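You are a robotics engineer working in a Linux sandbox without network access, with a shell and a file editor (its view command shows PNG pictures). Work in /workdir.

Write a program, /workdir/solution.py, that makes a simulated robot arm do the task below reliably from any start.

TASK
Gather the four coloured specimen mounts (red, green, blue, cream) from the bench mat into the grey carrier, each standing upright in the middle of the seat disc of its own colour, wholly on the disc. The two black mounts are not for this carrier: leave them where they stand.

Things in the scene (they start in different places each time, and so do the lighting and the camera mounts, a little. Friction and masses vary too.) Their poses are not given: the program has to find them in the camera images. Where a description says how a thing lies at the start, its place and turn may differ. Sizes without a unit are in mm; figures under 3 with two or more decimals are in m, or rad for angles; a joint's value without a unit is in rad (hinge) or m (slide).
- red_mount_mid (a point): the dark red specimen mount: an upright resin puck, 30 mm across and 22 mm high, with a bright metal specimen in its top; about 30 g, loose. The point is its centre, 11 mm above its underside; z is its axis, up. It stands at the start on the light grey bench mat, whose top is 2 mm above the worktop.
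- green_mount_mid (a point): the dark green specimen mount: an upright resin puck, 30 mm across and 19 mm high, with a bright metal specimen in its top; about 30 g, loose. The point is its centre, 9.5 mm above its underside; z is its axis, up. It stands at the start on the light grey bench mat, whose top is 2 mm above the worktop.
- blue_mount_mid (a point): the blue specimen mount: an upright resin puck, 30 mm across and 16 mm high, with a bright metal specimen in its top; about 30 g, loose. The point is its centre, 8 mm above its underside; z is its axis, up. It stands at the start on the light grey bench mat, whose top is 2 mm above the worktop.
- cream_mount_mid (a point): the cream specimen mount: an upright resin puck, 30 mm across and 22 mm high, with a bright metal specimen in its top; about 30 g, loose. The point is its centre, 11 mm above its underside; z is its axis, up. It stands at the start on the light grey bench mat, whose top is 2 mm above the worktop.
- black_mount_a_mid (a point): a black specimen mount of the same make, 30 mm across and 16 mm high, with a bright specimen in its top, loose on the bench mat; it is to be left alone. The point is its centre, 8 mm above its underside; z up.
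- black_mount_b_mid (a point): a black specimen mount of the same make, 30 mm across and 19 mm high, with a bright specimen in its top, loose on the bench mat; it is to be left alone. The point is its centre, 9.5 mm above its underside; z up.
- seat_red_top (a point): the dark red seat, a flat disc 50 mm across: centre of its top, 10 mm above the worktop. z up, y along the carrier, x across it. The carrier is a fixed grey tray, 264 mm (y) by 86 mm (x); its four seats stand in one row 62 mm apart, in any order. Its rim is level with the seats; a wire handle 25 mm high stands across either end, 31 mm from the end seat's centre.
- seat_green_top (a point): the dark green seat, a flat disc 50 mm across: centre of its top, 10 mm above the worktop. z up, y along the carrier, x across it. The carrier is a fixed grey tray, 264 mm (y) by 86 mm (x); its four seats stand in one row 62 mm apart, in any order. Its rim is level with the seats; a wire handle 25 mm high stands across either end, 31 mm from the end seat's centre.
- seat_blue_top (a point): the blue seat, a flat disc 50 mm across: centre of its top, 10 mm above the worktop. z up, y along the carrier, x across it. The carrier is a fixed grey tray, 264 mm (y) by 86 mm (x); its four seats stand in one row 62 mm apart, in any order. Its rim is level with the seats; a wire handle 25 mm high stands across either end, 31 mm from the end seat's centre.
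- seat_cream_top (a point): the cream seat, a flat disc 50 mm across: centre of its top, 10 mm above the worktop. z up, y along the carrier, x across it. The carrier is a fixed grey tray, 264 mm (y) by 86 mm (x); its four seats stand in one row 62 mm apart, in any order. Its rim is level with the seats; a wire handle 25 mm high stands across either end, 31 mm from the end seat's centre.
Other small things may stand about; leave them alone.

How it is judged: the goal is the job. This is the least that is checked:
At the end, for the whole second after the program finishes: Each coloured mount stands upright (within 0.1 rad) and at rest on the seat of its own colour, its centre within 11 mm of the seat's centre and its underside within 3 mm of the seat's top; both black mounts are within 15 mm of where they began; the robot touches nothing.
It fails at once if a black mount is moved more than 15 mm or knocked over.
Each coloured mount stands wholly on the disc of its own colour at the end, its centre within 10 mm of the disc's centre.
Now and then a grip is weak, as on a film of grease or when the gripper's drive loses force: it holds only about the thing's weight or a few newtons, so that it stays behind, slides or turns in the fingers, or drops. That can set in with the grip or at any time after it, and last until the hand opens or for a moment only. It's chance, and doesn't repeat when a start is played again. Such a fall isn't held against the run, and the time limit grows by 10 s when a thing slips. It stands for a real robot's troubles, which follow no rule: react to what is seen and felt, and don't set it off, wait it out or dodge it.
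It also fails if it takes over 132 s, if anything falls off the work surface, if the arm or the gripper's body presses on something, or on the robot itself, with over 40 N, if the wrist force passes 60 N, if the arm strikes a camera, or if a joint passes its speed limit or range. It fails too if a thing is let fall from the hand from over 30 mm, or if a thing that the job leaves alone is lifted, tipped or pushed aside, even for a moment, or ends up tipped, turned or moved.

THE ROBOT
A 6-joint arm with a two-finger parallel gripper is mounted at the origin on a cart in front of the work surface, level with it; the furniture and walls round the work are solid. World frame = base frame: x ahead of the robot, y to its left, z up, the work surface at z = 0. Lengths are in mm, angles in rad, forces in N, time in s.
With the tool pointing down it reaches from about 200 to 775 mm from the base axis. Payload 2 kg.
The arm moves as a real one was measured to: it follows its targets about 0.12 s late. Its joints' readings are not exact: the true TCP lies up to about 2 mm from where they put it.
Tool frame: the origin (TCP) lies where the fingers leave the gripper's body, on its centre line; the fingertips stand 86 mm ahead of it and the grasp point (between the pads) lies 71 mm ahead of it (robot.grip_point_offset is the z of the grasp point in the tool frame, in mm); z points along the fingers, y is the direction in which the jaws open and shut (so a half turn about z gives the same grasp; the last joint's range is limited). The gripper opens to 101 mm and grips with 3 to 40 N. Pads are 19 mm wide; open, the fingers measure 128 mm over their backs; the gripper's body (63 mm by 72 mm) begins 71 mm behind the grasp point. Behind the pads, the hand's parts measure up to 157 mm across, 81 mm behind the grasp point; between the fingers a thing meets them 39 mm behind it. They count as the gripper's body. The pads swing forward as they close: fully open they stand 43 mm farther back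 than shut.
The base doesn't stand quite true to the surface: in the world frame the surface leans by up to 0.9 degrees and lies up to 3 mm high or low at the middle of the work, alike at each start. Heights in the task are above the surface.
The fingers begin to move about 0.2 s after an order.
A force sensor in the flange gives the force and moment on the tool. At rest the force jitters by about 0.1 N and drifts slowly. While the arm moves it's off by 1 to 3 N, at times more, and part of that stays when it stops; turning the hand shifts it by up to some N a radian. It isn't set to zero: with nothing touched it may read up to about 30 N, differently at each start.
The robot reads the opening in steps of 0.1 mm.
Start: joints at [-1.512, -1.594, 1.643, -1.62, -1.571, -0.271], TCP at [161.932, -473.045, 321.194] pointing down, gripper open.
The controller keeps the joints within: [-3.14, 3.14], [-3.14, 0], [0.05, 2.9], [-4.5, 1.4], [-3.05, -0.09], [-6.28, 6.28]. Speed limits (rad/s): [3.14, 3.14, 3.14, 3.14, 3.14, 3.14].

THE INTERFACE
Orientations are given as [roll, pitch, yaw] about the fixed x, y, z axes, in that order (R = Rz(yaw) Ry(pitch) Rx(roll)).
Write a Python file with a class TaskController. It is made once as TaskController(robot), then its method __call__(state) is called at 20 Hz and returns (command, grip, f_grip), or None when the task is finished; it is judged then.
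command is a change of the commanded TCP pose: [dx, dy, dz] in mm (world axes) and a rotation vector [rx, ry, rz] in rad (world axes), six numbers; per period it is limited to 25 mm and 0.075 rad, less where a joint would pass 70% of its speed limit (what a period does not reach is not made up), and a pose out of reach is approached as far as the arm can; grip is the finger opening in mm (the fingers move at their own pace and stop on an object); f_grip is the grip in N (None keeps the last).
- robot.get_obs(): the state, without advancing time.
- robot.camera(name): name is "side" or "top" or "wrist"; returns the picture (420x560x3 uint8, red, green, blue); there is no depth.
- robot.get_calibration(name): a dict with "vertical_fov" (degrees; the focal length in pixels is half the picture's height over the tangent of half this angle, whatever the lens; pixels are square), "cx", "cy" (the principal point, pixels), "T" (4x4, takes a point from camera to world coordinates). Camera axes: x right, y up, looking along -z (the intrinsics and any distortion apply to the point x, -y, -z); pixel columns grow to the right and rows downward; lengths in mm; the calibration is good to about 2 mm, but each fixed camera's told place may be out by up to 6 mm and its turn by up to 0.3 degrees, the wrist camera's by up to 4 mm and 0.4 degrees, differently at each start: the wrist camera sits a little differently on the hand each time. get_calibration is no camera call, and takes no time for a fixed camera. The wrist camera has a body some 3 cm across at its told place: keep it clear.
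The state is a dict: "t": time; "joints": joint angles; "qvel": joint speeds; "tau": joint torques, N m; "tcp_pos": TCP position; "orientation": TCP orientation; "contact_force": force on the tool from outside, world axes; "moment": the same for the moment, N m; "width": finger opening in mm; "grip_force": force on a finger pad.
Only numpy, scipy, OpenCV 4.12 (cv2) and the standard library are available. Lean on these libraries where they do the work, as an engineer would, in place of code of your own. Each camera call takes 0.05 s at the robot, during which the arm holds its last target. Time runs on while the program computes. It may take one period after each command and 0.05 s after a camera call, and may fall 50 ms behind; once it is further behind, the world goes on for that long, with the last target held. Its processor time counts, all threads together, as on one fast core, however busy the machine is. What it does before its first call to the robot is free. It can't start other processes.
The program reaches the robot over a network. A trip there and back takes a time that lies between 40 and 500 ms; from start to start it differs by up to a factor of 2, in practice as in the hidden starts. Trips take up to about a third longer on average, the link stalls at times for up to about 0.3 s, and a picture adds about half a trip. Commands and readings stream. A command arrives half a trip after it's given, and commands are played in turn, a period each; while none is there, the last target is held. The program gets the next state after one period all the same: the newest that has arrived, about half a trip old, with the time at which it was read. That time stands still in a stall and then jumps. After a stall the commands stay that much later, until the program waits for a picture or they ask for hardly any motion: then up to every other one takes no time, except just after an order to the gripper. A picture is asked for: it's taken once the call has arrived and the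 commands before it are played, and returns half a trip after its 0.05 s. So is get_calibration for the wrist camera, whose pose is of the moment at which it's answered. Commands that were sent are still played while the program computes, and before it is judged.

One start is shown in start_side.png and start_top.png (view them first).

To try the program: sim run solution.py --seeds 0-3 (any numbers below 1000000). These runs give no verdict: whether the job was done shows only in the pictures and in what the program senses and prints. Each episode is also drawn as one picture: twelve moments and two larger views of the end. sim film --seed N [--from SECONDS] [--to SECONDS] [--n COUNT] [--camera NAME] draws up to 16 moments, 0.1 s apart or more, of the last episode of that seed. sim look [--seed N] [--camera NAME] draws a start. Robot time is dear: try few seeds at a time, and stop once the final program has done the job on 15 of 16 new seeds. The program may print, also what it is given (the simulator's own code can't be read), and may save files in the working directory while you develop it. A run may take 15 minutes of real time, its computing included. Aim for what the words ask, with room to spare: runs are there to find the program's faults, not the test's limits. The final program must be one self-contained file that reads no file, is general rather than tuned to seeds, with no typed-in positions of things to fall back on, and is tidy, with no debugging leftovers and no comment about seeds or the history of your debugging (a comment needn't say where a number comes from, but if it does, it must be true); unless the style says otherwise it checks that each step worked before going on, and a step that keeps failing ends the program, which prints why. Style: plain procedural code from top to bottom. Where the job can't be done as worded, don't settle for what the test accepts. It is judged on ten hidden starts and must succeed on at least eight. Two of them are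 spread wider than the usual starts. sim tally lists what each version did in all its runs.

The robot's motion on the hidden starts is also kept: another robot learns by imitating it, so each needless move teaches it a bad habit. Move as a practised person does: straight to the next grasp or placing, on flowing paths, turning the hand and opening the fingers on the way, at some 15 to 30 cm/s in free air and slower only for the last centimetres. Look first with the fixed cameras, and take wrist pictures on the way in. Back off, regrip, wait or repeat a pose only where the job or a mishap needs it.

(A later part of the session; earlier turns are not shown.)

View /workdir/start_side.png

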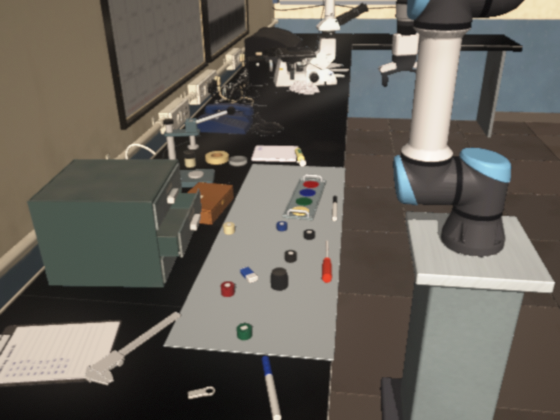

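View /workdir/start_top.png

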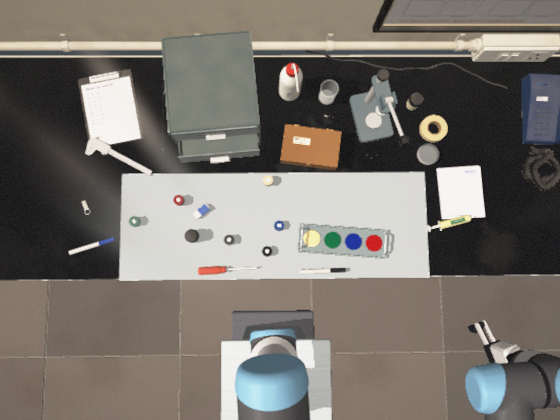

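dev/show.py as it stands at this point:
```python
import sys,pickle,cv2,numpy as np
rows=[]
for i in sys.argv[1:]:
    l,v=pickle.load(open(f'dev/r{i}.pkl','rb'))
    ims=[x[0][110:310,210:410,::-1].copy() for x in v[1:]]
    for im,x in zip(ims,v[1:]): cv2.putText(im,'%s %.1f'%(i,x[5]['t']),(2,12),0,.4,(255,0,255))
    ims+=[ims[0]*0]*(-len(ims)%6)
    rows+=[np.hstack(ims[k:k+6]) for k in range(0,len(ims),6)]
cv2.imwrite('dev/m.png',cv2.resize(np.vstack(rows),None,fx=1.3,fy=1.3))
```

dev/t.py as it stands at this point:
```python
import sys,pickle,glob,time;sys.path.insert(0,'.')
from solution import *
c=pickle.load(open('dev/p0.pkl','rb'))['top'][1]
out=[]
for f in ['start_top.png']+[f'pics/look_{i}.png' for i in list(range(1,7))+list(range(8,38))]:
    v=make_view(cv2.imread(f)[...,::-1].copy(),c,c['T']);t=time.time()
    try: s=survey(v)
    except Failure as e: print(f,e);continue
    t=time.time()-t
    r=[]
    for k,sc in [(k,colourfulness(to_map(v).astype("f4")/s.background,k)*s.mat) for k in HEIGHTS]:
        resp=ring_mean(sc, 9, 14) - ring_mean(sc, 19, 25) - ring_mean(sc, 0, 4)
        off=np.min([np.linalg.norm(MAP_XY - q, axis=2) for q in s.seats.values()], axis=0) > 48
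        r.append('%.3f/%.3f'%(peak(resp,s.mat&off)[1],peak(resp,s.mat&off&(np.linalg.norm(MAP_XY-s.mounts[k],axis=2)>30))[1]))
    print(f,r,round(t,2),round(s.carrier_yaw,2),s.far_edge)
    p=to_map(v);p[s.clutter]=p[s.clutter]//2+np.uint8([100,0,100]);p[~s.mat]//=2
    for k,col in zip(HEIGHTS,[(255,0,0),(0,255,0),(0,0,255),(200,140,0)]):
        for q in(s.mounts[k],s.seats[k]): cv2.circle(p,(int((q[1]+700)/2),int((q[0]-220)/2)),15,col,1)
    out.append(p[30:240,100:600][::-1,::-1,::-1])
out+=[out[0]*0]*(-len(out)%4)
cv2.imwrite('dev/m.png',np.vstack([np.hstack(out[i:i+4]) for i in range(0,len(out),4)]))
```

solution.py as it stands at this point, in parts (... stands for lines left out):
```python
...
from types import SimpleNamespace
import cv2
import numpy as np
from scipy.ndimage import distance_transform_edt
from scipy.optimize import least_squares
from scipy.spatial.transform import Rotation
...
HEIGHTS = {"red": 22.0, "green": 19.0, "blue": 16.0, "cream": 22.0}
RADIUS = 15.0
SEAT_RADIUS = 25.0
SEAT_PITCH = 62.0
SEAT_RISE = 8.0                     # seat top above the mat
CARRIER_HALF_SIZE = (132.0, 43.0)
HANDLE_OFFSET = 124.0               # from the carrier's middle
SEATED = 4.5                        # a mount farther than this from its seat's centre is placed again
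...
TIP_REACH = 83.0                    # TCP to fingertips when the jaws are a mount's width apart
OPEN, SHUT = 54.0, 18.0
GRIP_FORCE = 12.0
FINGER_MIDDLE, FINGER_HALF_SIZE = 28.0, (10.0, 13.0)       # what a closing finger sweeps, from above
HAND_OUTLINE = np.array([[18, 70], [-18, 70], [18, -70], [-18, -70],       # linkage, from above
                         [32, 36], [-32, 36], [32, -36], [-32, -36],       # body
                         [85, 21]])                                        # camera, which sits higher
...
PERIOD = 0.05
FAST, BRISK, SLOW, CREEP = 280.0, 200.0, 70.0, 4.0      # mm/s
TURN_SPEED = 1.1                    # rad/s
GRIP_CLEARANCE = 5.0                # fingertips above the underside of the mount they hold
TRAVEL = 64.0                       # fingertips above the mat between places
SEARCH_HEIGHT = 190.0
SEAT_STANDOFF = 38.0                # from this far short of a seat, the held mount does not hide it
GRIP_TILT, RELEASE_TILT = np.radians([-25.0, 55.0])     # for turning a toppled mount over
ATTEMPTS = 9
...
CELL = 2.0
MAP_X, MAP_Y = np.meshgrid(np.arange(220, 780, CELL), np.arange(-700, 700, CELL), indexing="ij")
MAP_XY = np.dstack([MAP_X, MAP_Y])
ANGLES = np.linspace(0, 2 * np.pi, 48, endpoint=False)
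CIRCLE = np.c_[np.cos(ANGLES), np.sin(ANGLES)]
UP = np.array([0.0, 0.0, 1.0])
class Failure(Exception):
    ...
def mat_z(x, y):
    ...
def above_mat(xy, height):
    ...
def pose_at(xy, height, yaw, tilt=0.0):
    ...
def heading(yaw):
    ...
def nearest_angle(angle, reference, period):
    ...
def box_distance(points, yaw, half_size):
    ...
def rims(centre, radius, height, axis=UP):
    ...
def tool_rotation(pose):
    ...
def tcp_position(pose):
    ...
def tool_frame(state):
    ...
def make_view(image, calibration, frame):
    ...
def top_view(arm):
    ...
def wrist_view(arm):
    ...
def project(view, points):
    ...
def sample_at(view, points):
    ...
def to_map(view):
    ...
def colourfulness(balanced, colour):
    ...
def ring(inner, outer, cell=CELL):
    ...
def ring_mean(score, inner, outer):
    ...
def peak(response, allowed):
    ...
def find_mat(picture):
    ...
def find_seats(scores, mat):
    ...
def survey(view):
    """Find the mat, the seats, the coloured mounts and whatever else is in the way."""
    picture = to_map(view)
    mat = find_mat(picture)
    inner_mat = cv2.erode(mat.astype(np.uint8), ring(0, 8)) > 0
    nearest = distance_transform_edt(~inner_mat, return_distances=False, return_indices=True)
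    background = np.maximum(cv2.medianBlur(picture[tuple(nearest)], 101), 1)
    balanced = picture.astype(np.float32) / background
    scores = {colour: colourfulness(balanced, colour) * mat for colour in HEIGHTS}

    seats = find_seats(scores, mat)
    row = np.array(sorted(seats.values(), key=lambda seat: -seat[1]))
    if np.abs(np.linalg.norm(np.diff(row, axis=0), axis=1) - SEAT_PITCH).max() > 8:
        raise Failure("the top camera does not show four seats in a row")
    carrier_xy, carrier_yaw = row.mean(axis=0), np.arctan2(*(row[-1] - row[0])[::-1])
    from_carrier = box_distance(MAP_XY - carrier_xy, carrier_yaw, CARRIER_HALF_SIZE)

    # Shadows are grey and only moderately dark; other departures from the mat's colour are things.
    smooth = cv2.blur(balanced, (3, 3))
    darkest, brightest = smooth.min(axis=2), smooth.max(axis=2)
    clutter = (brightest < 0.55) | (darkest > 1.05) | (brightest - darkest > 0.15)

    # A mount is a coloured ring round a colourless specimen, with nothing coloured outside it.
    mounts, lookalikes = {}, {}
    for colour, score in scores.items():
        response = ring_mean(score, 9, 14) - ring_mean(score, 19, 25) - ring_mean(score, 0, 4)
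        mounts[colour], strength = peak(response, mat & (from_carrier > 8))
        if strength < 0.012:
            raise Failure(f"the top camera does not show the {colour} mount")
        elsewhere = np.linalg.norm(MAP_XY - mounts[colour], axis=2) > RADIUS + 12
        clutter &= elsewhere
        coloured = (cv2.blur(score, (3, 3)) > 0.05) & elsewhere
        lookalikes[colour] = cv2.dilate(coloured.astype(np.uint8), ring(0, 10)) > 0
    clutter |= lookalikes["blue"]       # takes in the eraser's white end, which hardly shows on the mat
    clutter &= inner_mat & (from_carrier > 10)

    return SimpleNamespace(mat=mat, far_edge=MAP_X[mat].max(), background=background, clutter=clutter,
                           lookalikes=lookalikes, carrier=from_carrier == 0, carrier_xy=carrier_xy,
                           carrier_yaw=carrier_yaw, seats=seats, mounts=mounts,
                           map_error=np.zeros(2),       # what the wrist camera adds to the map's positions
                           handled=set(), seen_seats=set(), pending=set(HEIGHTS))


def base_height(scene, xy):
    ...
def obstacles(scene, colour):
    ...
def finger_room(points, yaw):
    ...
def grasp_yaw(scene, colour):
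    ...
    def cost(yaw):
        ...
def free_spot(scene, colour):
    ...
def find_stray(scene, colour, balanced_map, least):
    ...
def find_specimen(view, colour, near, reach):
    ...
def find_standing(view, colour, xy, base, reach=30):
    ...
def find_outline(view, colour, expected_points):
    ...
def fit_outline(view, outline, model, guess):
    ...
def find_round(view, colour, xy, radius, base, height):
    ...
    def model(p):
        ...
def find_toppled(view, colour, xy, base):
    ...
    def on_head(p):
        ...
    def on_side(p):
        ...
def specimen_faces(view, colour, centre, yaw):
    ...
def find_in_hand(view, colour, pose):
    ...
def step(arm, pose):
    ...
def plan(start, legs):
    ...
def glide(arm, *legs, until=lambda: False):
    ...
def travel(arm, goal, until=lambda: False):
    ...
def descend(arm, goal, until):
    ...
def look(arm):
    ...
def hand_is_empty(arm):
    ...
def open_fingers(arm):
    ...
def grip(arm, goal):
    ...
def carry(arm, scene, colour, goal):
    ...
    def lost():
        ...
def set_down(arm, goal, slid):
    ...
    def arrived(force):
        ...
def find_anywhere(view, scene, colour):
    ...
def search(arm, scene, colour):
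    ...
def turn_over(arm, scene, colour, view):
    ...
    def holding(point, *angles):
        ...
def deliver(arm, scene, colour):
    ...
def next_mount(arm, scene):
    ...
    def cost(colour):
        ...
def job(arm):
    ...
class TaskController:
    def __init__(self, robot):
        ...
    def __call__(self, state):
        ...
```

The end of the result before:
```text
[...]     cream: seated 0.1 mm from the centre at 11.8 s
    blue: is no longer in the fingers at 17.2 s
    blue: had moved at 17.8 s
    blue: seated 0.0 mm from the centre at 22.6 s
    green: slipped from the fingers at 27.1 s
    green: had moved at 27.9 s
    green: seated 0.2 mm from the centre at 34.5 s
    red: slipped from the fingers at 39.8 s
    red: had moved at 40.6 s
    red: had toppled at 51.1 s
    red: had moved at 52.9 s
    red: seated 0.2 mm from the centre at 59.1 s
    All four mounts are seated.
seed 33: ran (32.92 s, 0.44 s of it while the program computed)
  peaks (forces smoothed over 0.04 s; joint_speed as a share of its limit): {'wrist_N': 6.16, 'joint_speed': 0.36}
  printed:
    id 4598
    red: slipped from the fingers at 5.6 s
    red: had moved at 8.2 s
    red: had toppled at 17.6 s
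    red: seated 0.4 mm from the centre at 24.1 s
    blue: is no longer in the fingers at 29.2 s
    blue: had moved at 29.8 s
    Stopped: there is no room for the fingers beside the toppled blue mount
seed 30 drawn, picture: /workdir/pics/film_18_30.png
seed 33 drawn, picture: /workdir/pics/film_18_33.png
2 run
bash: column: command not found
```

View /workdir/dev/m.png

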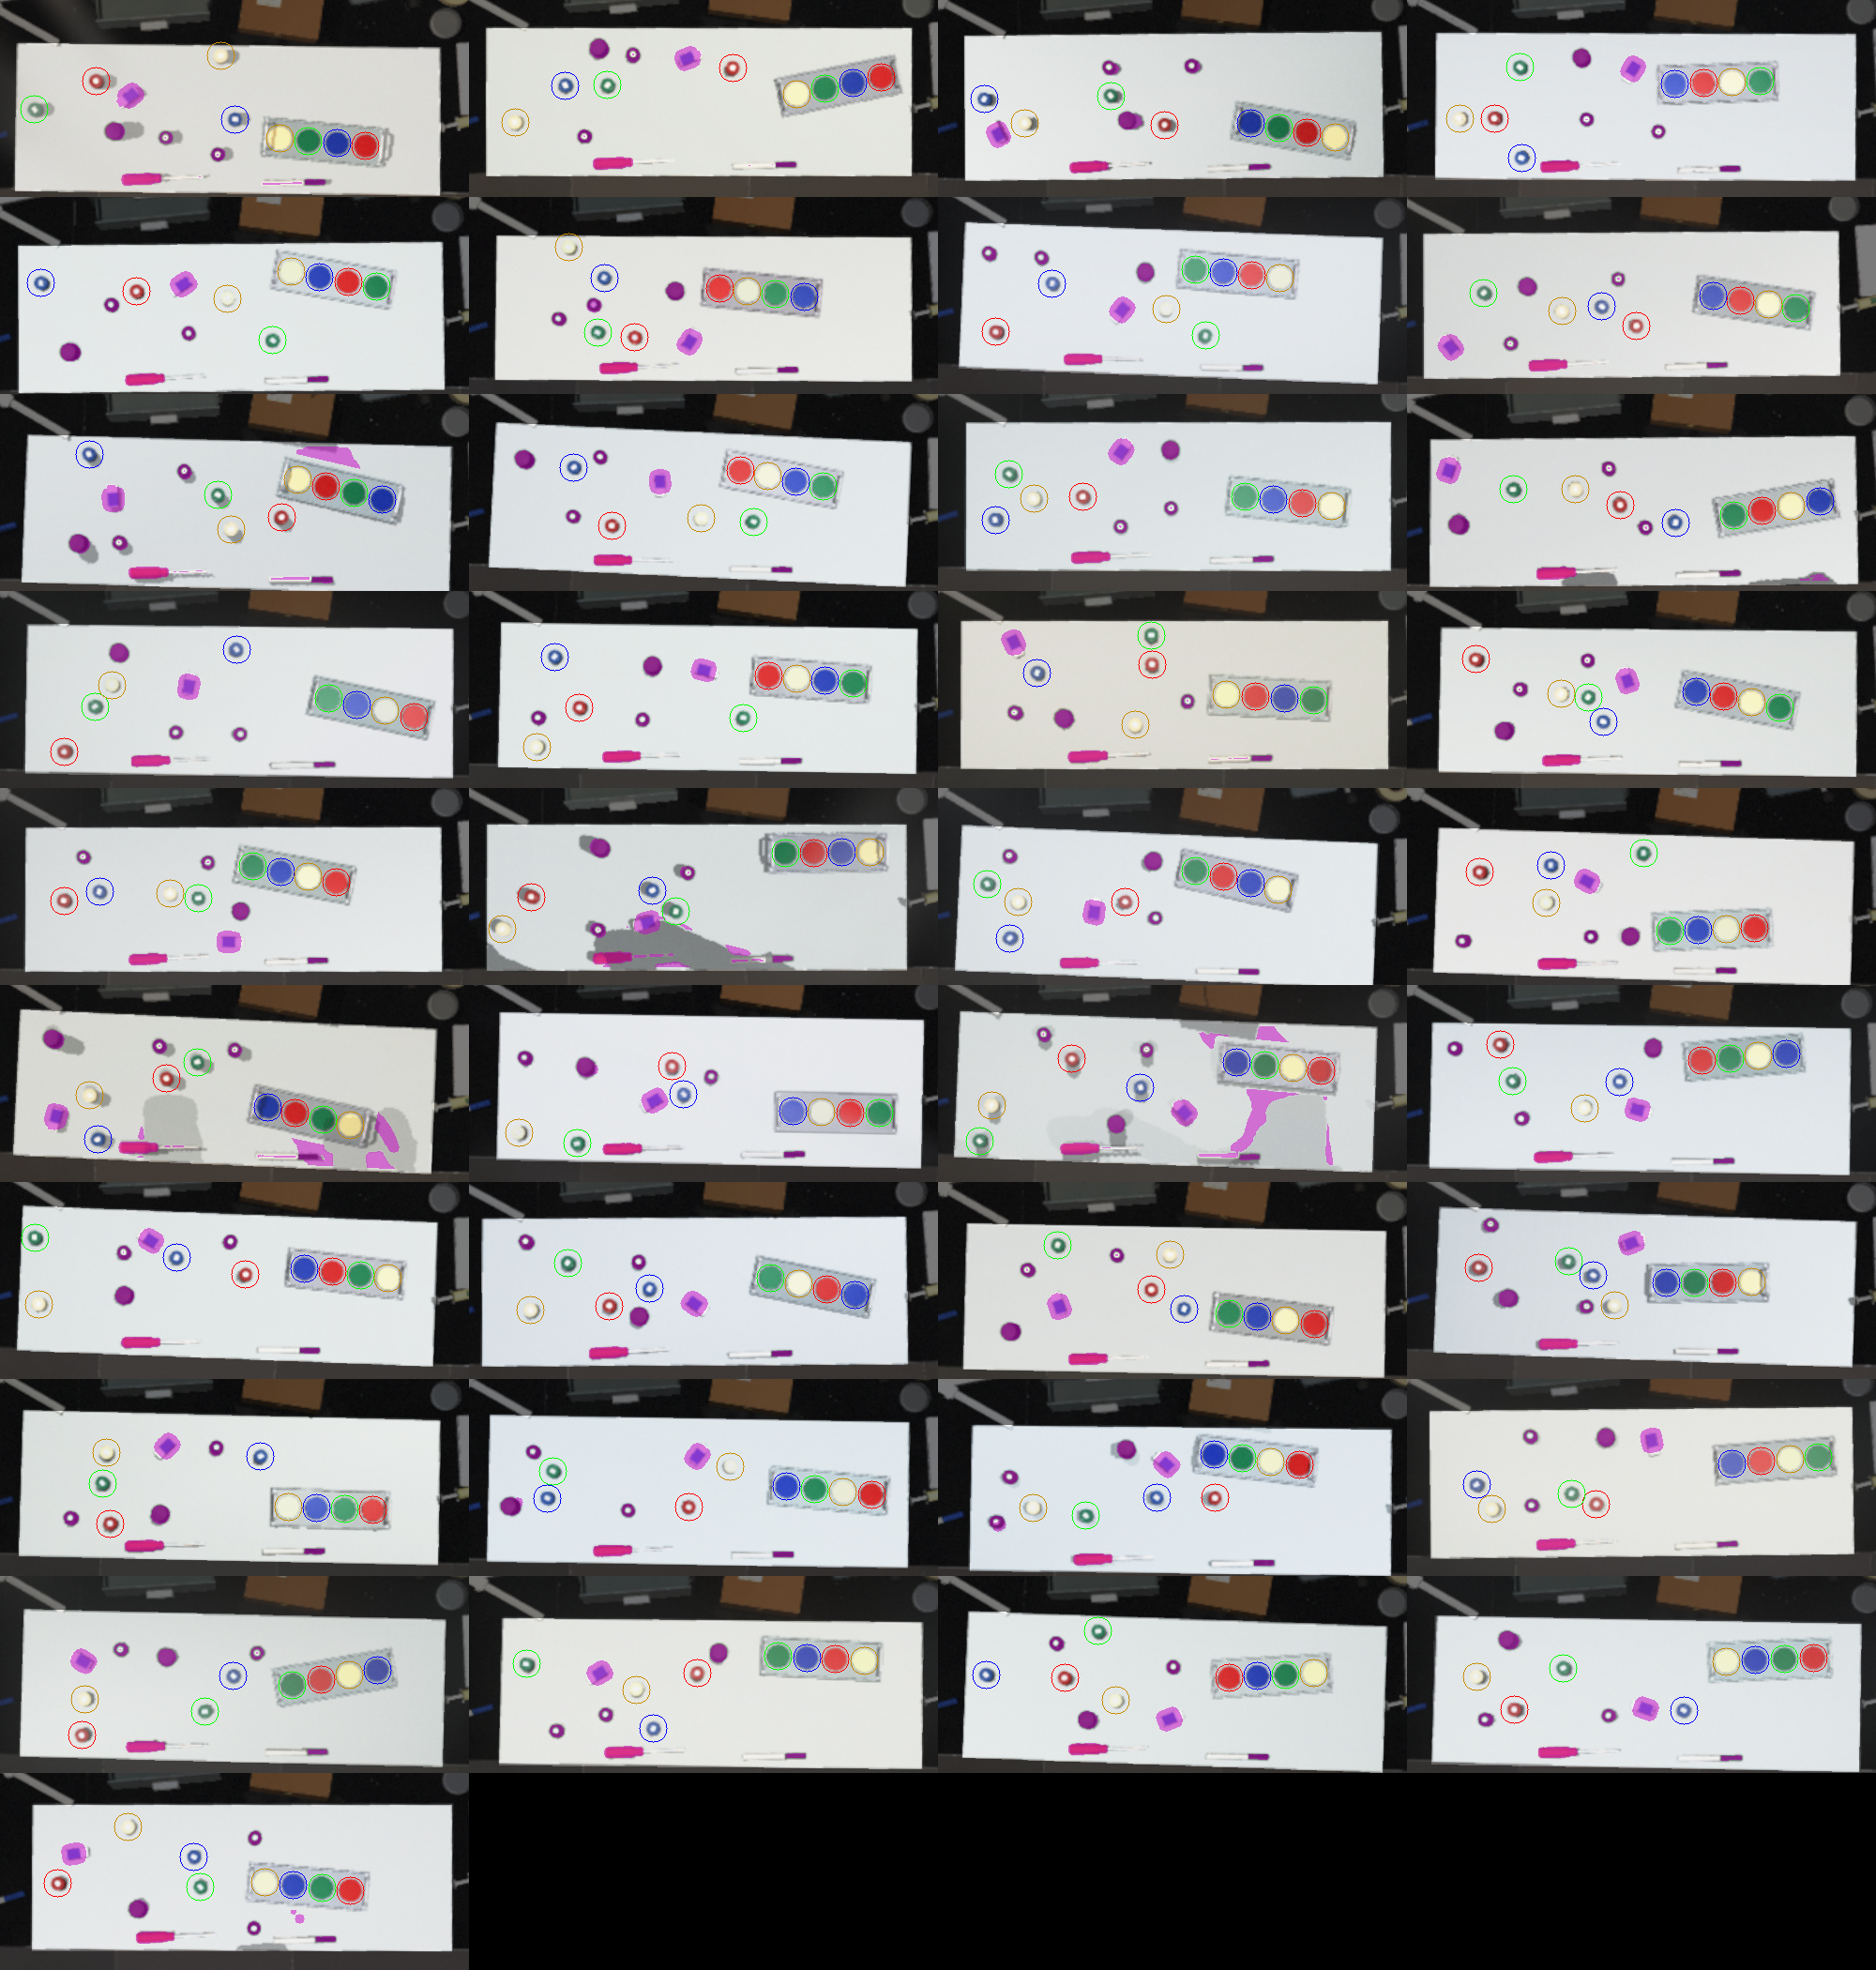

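```bash
cd /workdir; python3 dev/show.py 4598 5945
```

View /workdir/dev/m.png

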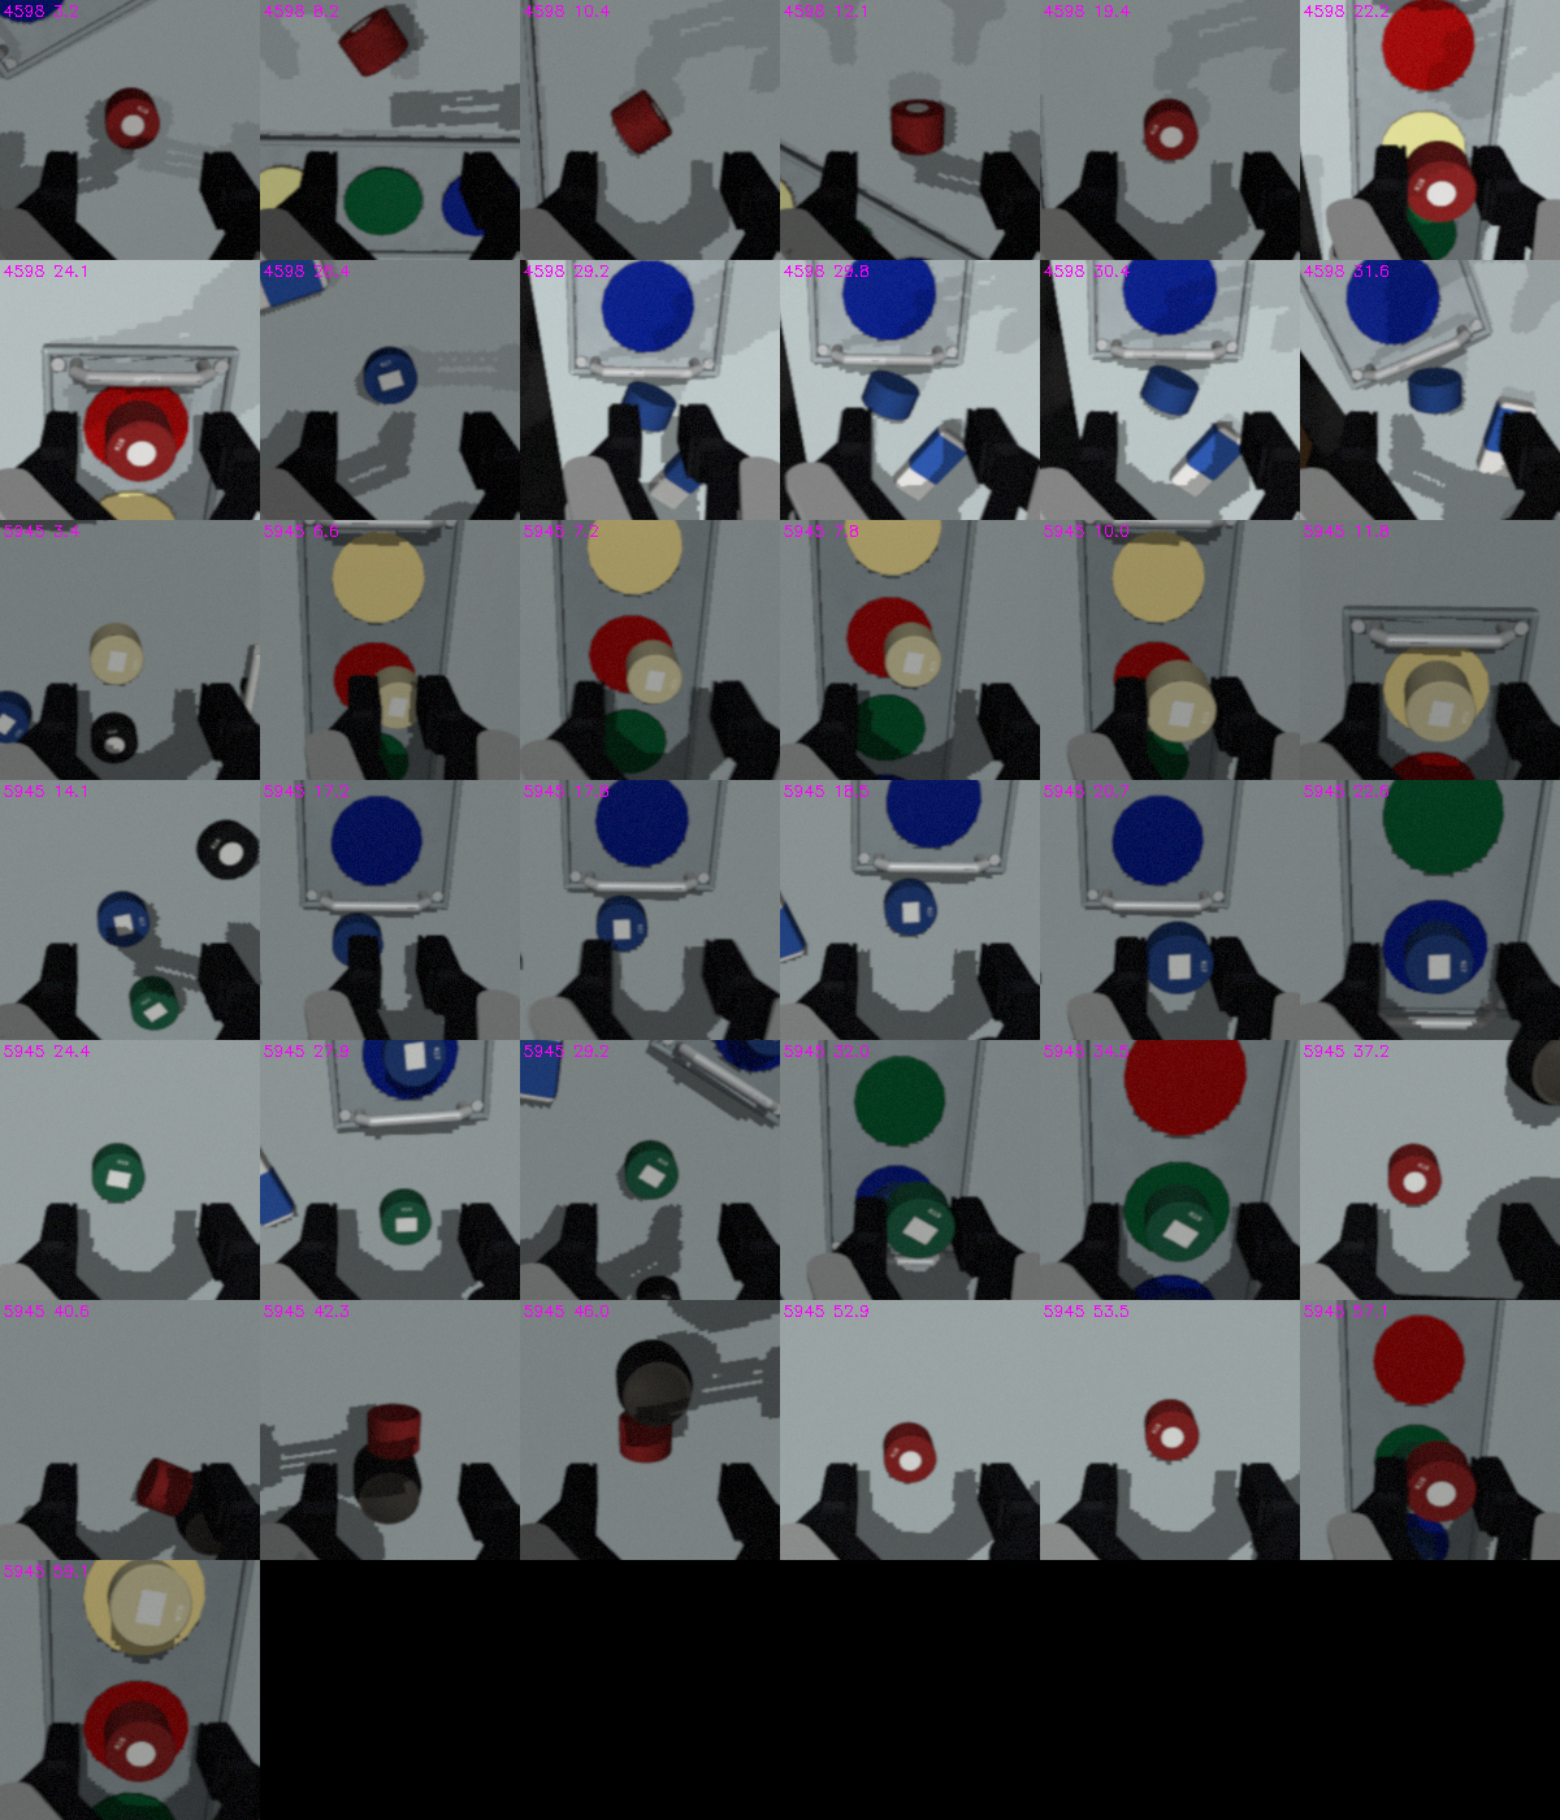

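```bash
cd /workdir; python3 - <<'E'
s=open('solution.py').read()
def rep(a,b):
    global s
    assert s.count(a)==1,a
    s=s.replace(a,b)
rep('''    clutter = (brightest < 0.55) | (darkest > 1.05) | (brightest - darkest > 0.15)
''','''    white = (darkest > 1.05) & (picture[..., 1] > 1.04 * np.median(picture[mat, 1]))
    clutter = (brightest < 0.55) | white | (brightest - darkest > 0.15)
''')
open('solution.py','w').write(s)
E
python3 dev/t.py | grep -vc "\["; sed -n '/^# -* the map of the mat/,/^def base_height/p;/^# -* motion/,$p' solution.py; awk 'length>110' solution.py; sim run solution.py --seeds 100-107
```

```text
0
# ---------------------------------------------------------------- the map of the mat

def find_mat(picture):
    grey = cv2.cvtColor(picture, cv2.COLOR_RGB2GRAY)
    bright = (grey > 0.78 * np.percentile(grey, 85)).astype(np.uint8)
    bright = cv2.morphologyEx(bright, cv2.MORPH_OPEN, np.ones((13, 13), np.uint8))
    outlines, _ = cv2.findContours(bright, cv2.RETR_EXTERNAL, cv2.CHAIN_APPROX_SIMPLE)
    corners = cv2.boxPoints(cv2.minAreaRect(max(outlines, key=cv2.contourArea)))
    return cv2.fillConvexPoly(np.zeros_like(bright), np.round(corners).astype(np.int32), 1) > 0


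def find_seats(scores, mat):
    """The three strongly coloured discs give the row; the pale cream one is sought in its vacant places."""
    discs = {colour: ring_mean(score, 14, 23) - ring_mean(score, 27, 34) for colour, score in scores.items()}
    seats = {colour: peak(discs[colour], mat)[0] for colour in ("red", "green", "blue")}
    first, middle, last = sorted(seats.values(), key=lambda seat: seat[1])
    pitch = (last - first) / max(round(np.linalg.norm(last - first) / SEAT_PITCH), 1)
    vacant = np.zeros_like(mat)
    for place in [first + k * pitch for k in (1, 2, 3)] + [last - 3 * pitch]:
        if min(np.linalg.norm(place - seat) for seat in (first, middle, last)) > SEAT_RADIUS:
            vacant |= np.linalg.norm(MAP_XY - place, axis=2) < 5
    seats["cream"] = peak(discs["cream"], vacant)[0]
    return seats


def survey(view):
    """Find the mat, the seats, the coloured mounts and whatever else is in the way."""
    picture = to_map(view)
    mat = find_mat(picture)
    inner_mat = cv2.erode(mat.astype(np.uint8), ring(0, 8)) > 0
    nearest = distance_transform_edt(~inner_mat, return_distances=False, return_indices=True)
    background = np.maximum(cv2.medianBlur(picture[tuple(nearest)], 101), 1)
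    balanced = picture.astype(np.float32) / background
    scores = {colour: colourfulness(balanced, colour) * mat for colour in HEIGHTS}

    seats = find_seats(scores, mat)
    row = np.array(sorted(seats.values(), key=lambda seat: -seat[1]))
    if np.abs(np.linalg.norm(np.diff(row, axis=0), axis=1) - SEAT_PITCH).max() > 8:
        raise Failure("the top camera does not show four seats in a row")
    carrier_xy, carrier_yaw = row.mean(axis=0), np.arctan2(*(row[-1] - row[0])[::-1])
    from_carrier = box_distance(MAP_XY - carrier_xy, carrier_yaw, CARRIER_HALF_SIZE)

    # Shadows are grey and only moderately dark; other departures from the mat's colour are things.
    smooth = cv2.blur(balanced, (3, 3))
    darkest, brightest = smooth.min(axis=2), smooth.max(axis=2)
    white = (darkest > 1.05) & (picture[..., 1] > 1.04 * np.median(picture[mat, 1]))
    clutter = (brightest < 0.55) | white | (brightest - darkest > 0.15)

    # A mount is a coloured ring round a colourless specimen, with nothing coloured outside it.
    mounts, lookalikes = {}, {}
    for colour, score in scores.items():
        response = ring_mean(score, 9, 14) - ring_mean(score, 19, 25) - ring_mean(score, 0, 4)
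        mounts[colour], strength = peak(response, mat & (from_carrier > 8))
        if strength < 0.012:
            raise Failure(f"the top camera does not show the {colour} mount")
        elsewhere = np.linalg.norm(MAP_XY - mounts[colour], axis=2) > RADIUS + 12
        clutter &= elsewhere
        coloured = (cv2.blur(score, (3, 3)) > 0.05) & elsewhere
        lookalikes[colour] = cv2.dilate(coloured.astype(np.uint8), ring(0, 10)) > 0
    clutter |= lookalikes["blue"]       # takes in the eraser's white end, which hardly shows on the mat
    clutter &= inner_mat & (from_carrier > 10)

    return SimpleNamespace(mat=mat, far_edge=MAP_X[mat].max(), background=background, clutter=clutter,
                           lookalikes=lookalikes, carrier=from_carrier == 0, carrier_xy=carrier_xy,
                           carrier_yaw=carrier_yaw, seats=seats, mounts=mounts,
                           map_error=np.zeros(2),       # what the wrist camera adds to the map's positions
                           handled=set(), seen_seats=set(), pending=set(HEIGHTS))


def base_height(scene, xy):
# ---------------------------------------------------------------- motion

def step(arm, pose):
    turn = tool_rotation(pose) * tool_rotation(arm.pose).inv()
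    command = np.r_[tcp_position(pose) - tcp_position(arm.pose), turn.as_rotvec()]
    arm.pose = pose
    return command, arm.opening, GRIP_FORCE


def plan(start, legs):
    """Pose changes per period through the legs (goal, speed); each begins as the last dies away."""
    changes, begin = np.zeros((0, 5)), 0
    for goal, speed in legs:
        change, start = goal - start, goal
        duration = max(np.linalg.norm(change[:3]) / speed, np.linalg.norm(change[3:]) / TURN_SPEED)
        cruise = max(int(np.ceil(duration / PERIOD)), 1)
        ramp = np.hanning(np.clip(cruise + 3, 7, 11))[1:-1]
        shares = np.convolve(np.ones(cruise), ramp)
        begin = max(len(changes) - 6, begin)
        changes = np.pad(changes, ((0, max(begin + len(shares) - len(changes), 0)), (0, 0)))
        changes[begin:begin + len(shares)] += np.outer(shares / shares.sum(), change)
    return changes


def glide(arm, *legs, until=lambda: False):
    """Move through the legs in one flow. Brakes and returns False if until() comes true on the way."""
    for change in plan(arm.pose, legs):
        if until():
            for share in (0.7, 0.4, 0.15):
                yield step(arm, arm.pose + share * change)
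            return False
        yield step(arm, arm.pose + change)
    return True


def travel(arm, goal, until=lambda: False):
    """Rise clear of the things on the mat and go to the goal."""
    legs = [(goal, FAST)]
    clear = pose_at(arm.pose, TRAVEL, *arm.pose[3:])
    if arm.pose[2] < clear[2] - 5:
        legs.insert(0, (clear, BRISK))
    return (yield from glide(arm, *legs, until=until))


def descend(arm, goal, until):
    """Go briskly to just above the goal, then slowly down to it."""
    return (yield from glide(arm, (goal + np.r_[20 * UP, 0, 0], BRISK), (goal, SLOW), until=until))


def look(arm):
    """Let the arm catch up with its target, and take a wrist picture."""
    for _ in range(3):
        yield step(arm, arm.pose)
    view = wrist_view(arm)
    # Near the edge of its reach the arm may have dropped part of a command.
    shortfall = arm.state["tcp_pos"] - tcp_position(arm.pose)
    if np.linalg.norm(shortfall) > 3 and np.abs(arm.state["qvel"]).max() < 0.03:
        arm.pose = arm.pose + np.r_[shortfall, 0, 0]
    return view


def hand_is_empty(arm):
    return arm.state["width"] < 2 * RADIUS - 5


def open_fingers(arm):
    arm.opening = OPEN
    for _ in range(50):
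        if arm.state["width"] > OPEN - 12:
            return
        yield step(arm, arm.pose)
    raise Failure("the fingers do not open")


def grip(arm, goal):
    """Go down to the goal and close the fingers. Returns whether they hold a mount."""
    free = arm.state["contact_force"][2]
    if not (yield from descend(arm, goal, lambda: arm.state["contact_force"][2] - free > 12)):
        return False
    arm.opening = SHUT
    for _ in range(50):
        before = arm.state
        yield step(arm, arm.pose)
        stopped = arm.state["t"] > before["t"] and abs(arm.state["width"] - before["width"]) < 0.5
        if stopped and arm.state["width"] < 2 * RADIUS + 8:
            return not hand_is_empty(arm)
    return False


def carry(arm, scene, colour, goal):
    """Travel with a mount in the hand, noting where it was last felt. Returns whether it arrives."""
    def lost():
        scene.mounts[colour] = arm.state["tcp_pos"][:2].copy()
        return hand_is_empty(arm)

    return (yield from travel(arm, goal, lost))


def set_down(arm, goal, slid):
    """Lower the held mount until the surface is felt to carry it: at the goal, or up to slid sooner."""
    free = arm.state["contact_force"][2]

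    def arrived(force):
        low = arm.state["tcp_pos"][2] < tcp_position(goal)[2] + 22
        return hand_is_empty(arm) or (low and arm.state["contact_force"][2] - free > force)

    yield from descend(arm, goal + np.r_[(1.5 + 1.2 * slid) * UP, 0, 0], lambda: arrived(8))
    while not arrived(3) and arm.pose[2] > goal[2] - 3:
        speed = CREEP if arm.pose[2] < goal[2] + 2 else 2.5 * CREEP
        yield step(arm, arm.pose - np.r_[speed * PERIOD * UP, 0, 0])
    overshoot = arm.state["tcp_pos"][2] - tcp_position(arm.pose)[2]
    arm.opening = OPEN
    yield step(arm, arm.pose + np.r_[np.clip(overshoot, 0, 15) * UP, 0, 0])
    yield from open_fingers(arm)


# ---------------------------------------------------------------- recovering from a slip

def find_anywhere(view, scene, colour):
    """Where a wrist picture shows a mount that may have moved or toppled, or None."""
    last = scene.mounts[colour]
    xy = find_standing(view, colour, last, base_height(scene, last), 60)
    return find_stray(scene, colour, to_map(view), 0.07) if xy is None else xy


def search(arm, scene, colour):
    """Find a lost mount from higher up, or failing that with the top camera and the arm out of its way."""
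    yaw = scene.carrier_yaw
    yield from travel(arm, pose_at(scene.mounts[colour] - 50 * heading(yaw), SEARCH_HEIGHT, yaw))
    xy = find_anywhere((yield from look(arm)), scene, colour)
    if xy is None:
        yield from travel(arm, arm.start_pose)
        balanced = to_map(top_view(arm)).astype(np.float32) / scene.background
        xy = find_stray(scene, colour, balanced, 0.025)
    if xy is None:
        raise Failure(f"the {colour} mount is nowhere to be seen on the mat")
    return xy


def turn_over(arm, scene, colour, view):
    """Give a toppled mount a quarter turn: from its head to its side, from its side to its base."""
    height, base = HEIGHTS[colour], base_height(scene, scene.mounts[colour])
    found = find_toppled(view, colour, scene.mounts[colour], base)
    if found is not None and found[1] is not None:
        yaw = nearest_angle(found[1], scene.carrier_yaw - 0.8, np.pi)
        yield from travel(arm, pose_at(found[0], TRAVEL, yaw))
        view = yield from look(arm)
        found = find_toppled(view, colour, found[0], base)
    if found is None:
        return
    xy, axis = found
    scene.mounts[colour] = xy
    if axis is None:
        centre, depth, yaw = above_mat(xy, base + height / 2), height / 2 - 8, arm.pose[3]
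    else:
        centre, depth, yaw = above_mat(xy, base + RADIUS), 5.0, nearest_angle(axis, arm.pose[3], np.pi)
        if not specimen_faces(view, colour, centre, yaw):
            yaw += np.pi
    if xy[0] + 110 * np.cos(yaw) > scene.far_edge + 20:     # the camera would meet the furniture
        yaw += np.pi
    yaw = nearest_angle(yaw, scene.carrier_yaw, 2 * np.pi)
    points = obstacles(scene, colour)
    if finger_room(points, yaw) == 0:
        raise Failure(f"there is no room for the fingers beside the toppled {colour} mount")
    # In a tight place the hand grips upright; the smaller turn still lets a lying mount fall on its end.
    tight = (finger_room(points - 12 * heading(yaw), yaw) < 5
             or xy[0] + 190 * np.cos(yaw) > scene.far_edge + 30)

    def holding(point, *angles):
        pose = np.r_[point, angles]
        return pose + np.r_[depth * tool_rotation(pose).apply(UP), 0, 0]

    goal = holding(centre, yaw, 0.0 if tight else GRIP_TILT)
    yield from travel(arm, pose_at(goal, TRAVEL, *goal[3:]))
    if not (yield from grip(arm, goal)):
        return
    spot = free_spot(scene, colour)
    goal = holding(above_mat(spot, RADIUS + 5), -np.pi / 2, RELEASE_TILT)
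    if (yield from carry(arm, scene, colour, pose_at(goal, TRAVEL, *goal[3:]))):
        scene.mounts[colour] = spot
        yield from descend(arm, goal, lambda: hand_is_empty(arm))
        yield from open_fingers(arm)


# ---------------------------------------------------------------- the job

def deliver(arm, scene, colour):
    """One attempt to bring a mount to its seat. Returns what went wrong, or None."""
    expected = scene.mounts[colour]
    base, yaw = base_height(scene, expected), grasp_yaw(scene, colour)
    arm.opening = OPEN
    yield from travel(arm, pose_at(expected, TRAVEL, yaw))
    view = yield from look(arm)
    xy = find_standing(view, colour, expected, base)
    if colour not in scene.handled:
        if xy is None:
            xy = find_round(view, colour, expected, RADIUS, base, HEIGHTS[colour])
        if xy is None:
            scene.mounts[colour] = yield from search(arm, scene, colour)
            return "was not where the top camera showed it"
        scene.map_error = xy - expected
        scene.handled.add(colour)
    elif xy is None or np.linalg.norm(xy - expected) > 10:
        xy = find_anywhere(view, scene, colour)
        scene.mounts[colour] = (yield from search(arm, scene, colour)) if xy is None else xy
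        if xy is None or np.linalg.norm(xy - expected) > 10:
            return "had moved"
        yield from turn_over(arm, scene, colour, view)
        return "had toppled"
    scene.mounts[colour] = xy
    if colour in scene.seen_seats and np.linalg.norm(xy - scene.seats[colour]) < SEATED:
        return None
    if not (yield from grip(arm, pose_at(xy, base + GRIP_CLEARANCE, yaw))):
        return "was not gripped"
    gripped_width = arm.state["width"]

    yaw = scene.carrier_yaw
    standoff = pose_at(scene.seats[colour] - SEAT_STANDOFF * heading(yaw), TRAVEL, yaw)
    if not (yield from carry(arm, scene, colour, standoff)):
        return "slipped from the fingers"
    view = yield from look(arm)
    held = find_in_hand(view, colour, arm.pose)
    if held is None or hand_is_empty(arm):
        return "is no longer in the fingers"
    seat = find_round(view, colour, scene.seats[colour], SEAT_RADIUS, SEAT_RISE, 0.0)
    if seat is None:
        print(f"{colour}: the wrist camera does not make out the seat; going by the top camera")
        seat = scene.seats[colour] + (0 if colour in scene.seen_seats else scene.map_error)
    scene.seats[colour] = scene.mounts[colour] = seat
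    scene.seen_seats.add(colour)

    offset, slid = held
    if abs(arm.state["width"] - gripped_width) > 0.5:       # the grip has changed, so it may hang lower
        slid = max(slid, HEIGHTS[colour] / 2)
    yield from set_down(arm, pose_at(seat - offset, SEAT_RISE + GRIP_CLEARANCE, yaw), slid)
    xy = find_standing(wrist_view(arm), colour, seat, SEAT_RISE)
    if xy is None or np.linalg.norm(xy - seat) >= SEATED:
        return "does not stand in the middle of its seat"
    print(f"{colour}: seated {np.linalg.norm(xy - seat):.1f} mm from the centre at {arm.state['t']:.1f} s")
    return None


def next_mount(arm, scene):
    """The nearest mount still to do, except that one that is hemmed in waits for its neighbours."""
    def cost(colour):
        room = finger_room(obstacles(scene, colour), grasp_yaw(scene, colour))
        return np.linalg.norm(scene.mounts[colour] - arm.pose[:2]) + 30 * max(15 - room, 0)

    return min(sorted(scene.pending), key=cost)


def job(arm):
    scene = survey(top_view(arm))
    while scene.pending:
        colour = next_mount(arm, scene)
        for _ in range(ATTEMPTS):
            trouble = yield from deliver(arm, scene, colour)
            if trouble is None:
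                break
            print(f"{colour}: {trouble} at {arm.state['t']:.1f} s")
            # It may have struck a seated neighbour, which is then checked again.
            scene.pending |= {name for name, xy in scene.mounts.items()
                              if np.linalg.norm(xy - scene.mounts[colour]) < 45}
        else:
            raise Failure(f"the {colour} mount is not seated after {ATTEMPTS} attempts: it {trouble}")
        scene.pending.remove(colour)
    yield from glide(arm, (pose_at(arm.pose, TRAVEL, arm.pose[3]), BRISK))
    print("All four mounts are seated.")


class TaskController:
    def __init__(self, robot):
        state = robot.get_obs()
        lens = robot.get_calibration("wrist")
        frame = tool_frame(state)
        pose = np.r_[frame[:3, 3] + TIP_REACH * frame[:3, 2], state["orientation"][2], 0.0]
        self.arm = SimpleNamespace(robot=robot, state=state, pose=pose, start_pose=pose, opening=OPEN,
                                   lens=lens, camera_mount=np.linalg.inv(frame) @ lens["T"])
        self.commands = job(self.arm)

    def __call__(self, state):
        self.arm.state = state
        try:
            return next(self.commands, None)
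        except Failure as failure:
            print("Stopped:", failure)
            return None
seed 100: ran (36.73 s, 0.21 s of it while the program computed)
  peaks (forces smoothed over 0.04 s; joint_speed as a share of its limit): {'wrist_N': 7.95, 'joint_speed': 0.3}
  printed:
    green: seated 0.2 mm from the centre at 8.1 s
    blue: seated 0.3 mm from the centre at 15.9 s
    cream: seated 0.5 mm from the centre at 24.8 s
    red: seated 0.2 mm from the centre at 34.8 s
    All four mounts are seated.
seed 101: ran (34.13 s, 0.22 s of it while the program computed)
  peaks (forces smoothed over 0.04 s; joint_speed as a share of its limit): {'wrist_N': 8.34, 'joint_speed': 0.33}
  printed:
    blue: seated 0.1 mm from the centre at 8.9 s
    green: seated 0.1 mm from the centre at 16.7 s
    cream: seated 0.2 mm from the centre at 24.3 s
    red: seated 0.3 mm from the centre at 32.1 s
    All four mounts are seated.
seed 102: ran (36.11 s, 0.23 s of it while the program computed)
  peaks (forces smoothed over 0.04 s; joint_speed as a share of its limit): {'wrist_N': 6.69, 'joint_speed': 0.32}
  printed:
    green: seated 0.3 mm from the centre at 8.6 s
    blue: seated 0.5 mm from the centre at 15.8 s
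    cream: seated 0.1 mm from the centre at 25.1 s
    red: seated 0.1 mm from the centre at 34.1 s
    All four mounts are seated.
seed 103: ran (33.76 s, 0.23 s of it while the program computed)
  peaks (forces smoothed over 0.04 s; joint_speed as a share of its limit): {'wrist_N': 10.85, 'joint_speed': 0.49}
  printed:
    cream: seated 0.3 mm from the centre at 8.7 s
    red: seated 0.2 mm from the centre at 15.6 s
    green: seated 0.3 mm from the centre at 23.2 s
    blue: seated 0.1 mm from the centre at 31.8 s
    All four mounts are seated.
seed 104: ran (34.56 s, 0.18 s of it while the program computed)
  peaks (forces smoothed over 0.04 s; joint_speed as a share of its limit): {'wrist_N': 16.07, 'joint_speed': 0.42}
  printed:
    green: seated 0.3 mm from the centre at 8.3 s
    blue: seated 0.3 mm from the centre at 15.6 s
    cream: seated 0.1 mm from the centre at 23.6 s
    red: seated 0.3 mm from the centre at 32.7 s
    All four mounts are seated.
seed 105: ran (37.92 s, 0.23 s of it while the program computed)
  peaks (forces smoothed over 0.04 s; joint_speed as a share of its limit): {'wrist_N': 11.91, 'joint_speed': 0.25}
  printed:
    cream: seated 0.3 mm from the centre at 8.5 s
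    green: seated 0.1 mm from the centre at 16.2 s
    blue: seated 0.2 mm from the centre at 25.1 s
    red: seated 0.2 mm from the centre at 35.9 s
    All four mounts are seated.
seed 106: ran (1.67 s, 0.09 s of it while the program computed)
  peaks (forces smoothed over 0.04 s; joint_speed as a share of its limit): {'wrist_N': 0.02, 'joint_speed': 0.0}
  printed:
    Stopped: the top camera does not show four seats in a row
seed 107: ran (35.16 s, 0.23 s of it while the program computed)
  peaks (forces smoothed over 0.04 s; joint_speed as a share of its limit): {'wrist_N': 8.43, 'joint_speed': 0.42}
  printed:
    blue: seated 0.1 mm from the centre at 8.4 s
    red: seated 0.2 mm from the centre at 16.1 s
    green: seated 0.2 mm from the centre at 24.2 s
    cream: seated 0.3 mm from the centre at 33.2 s
    All four mounts are seated.
seed 100 drawn, picture: /workdir/pics/film_26_100.png
seed 101 drawn, picture: /workdir/pics/film_26_101.png
seed 102 drawn, picture: /workdir/pics/film_26_102.png
seed 103 drawn, picture: /workdir/pics/film_26_103.png
seed 104 drawn, picture: /workdir/pics/film_26_104.png
seed 105 drawn, picture: /workdir/pics/film_26_105.png
seed 107 drawn, picture: /workdir/pics/film_26_107.png
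8 run
```

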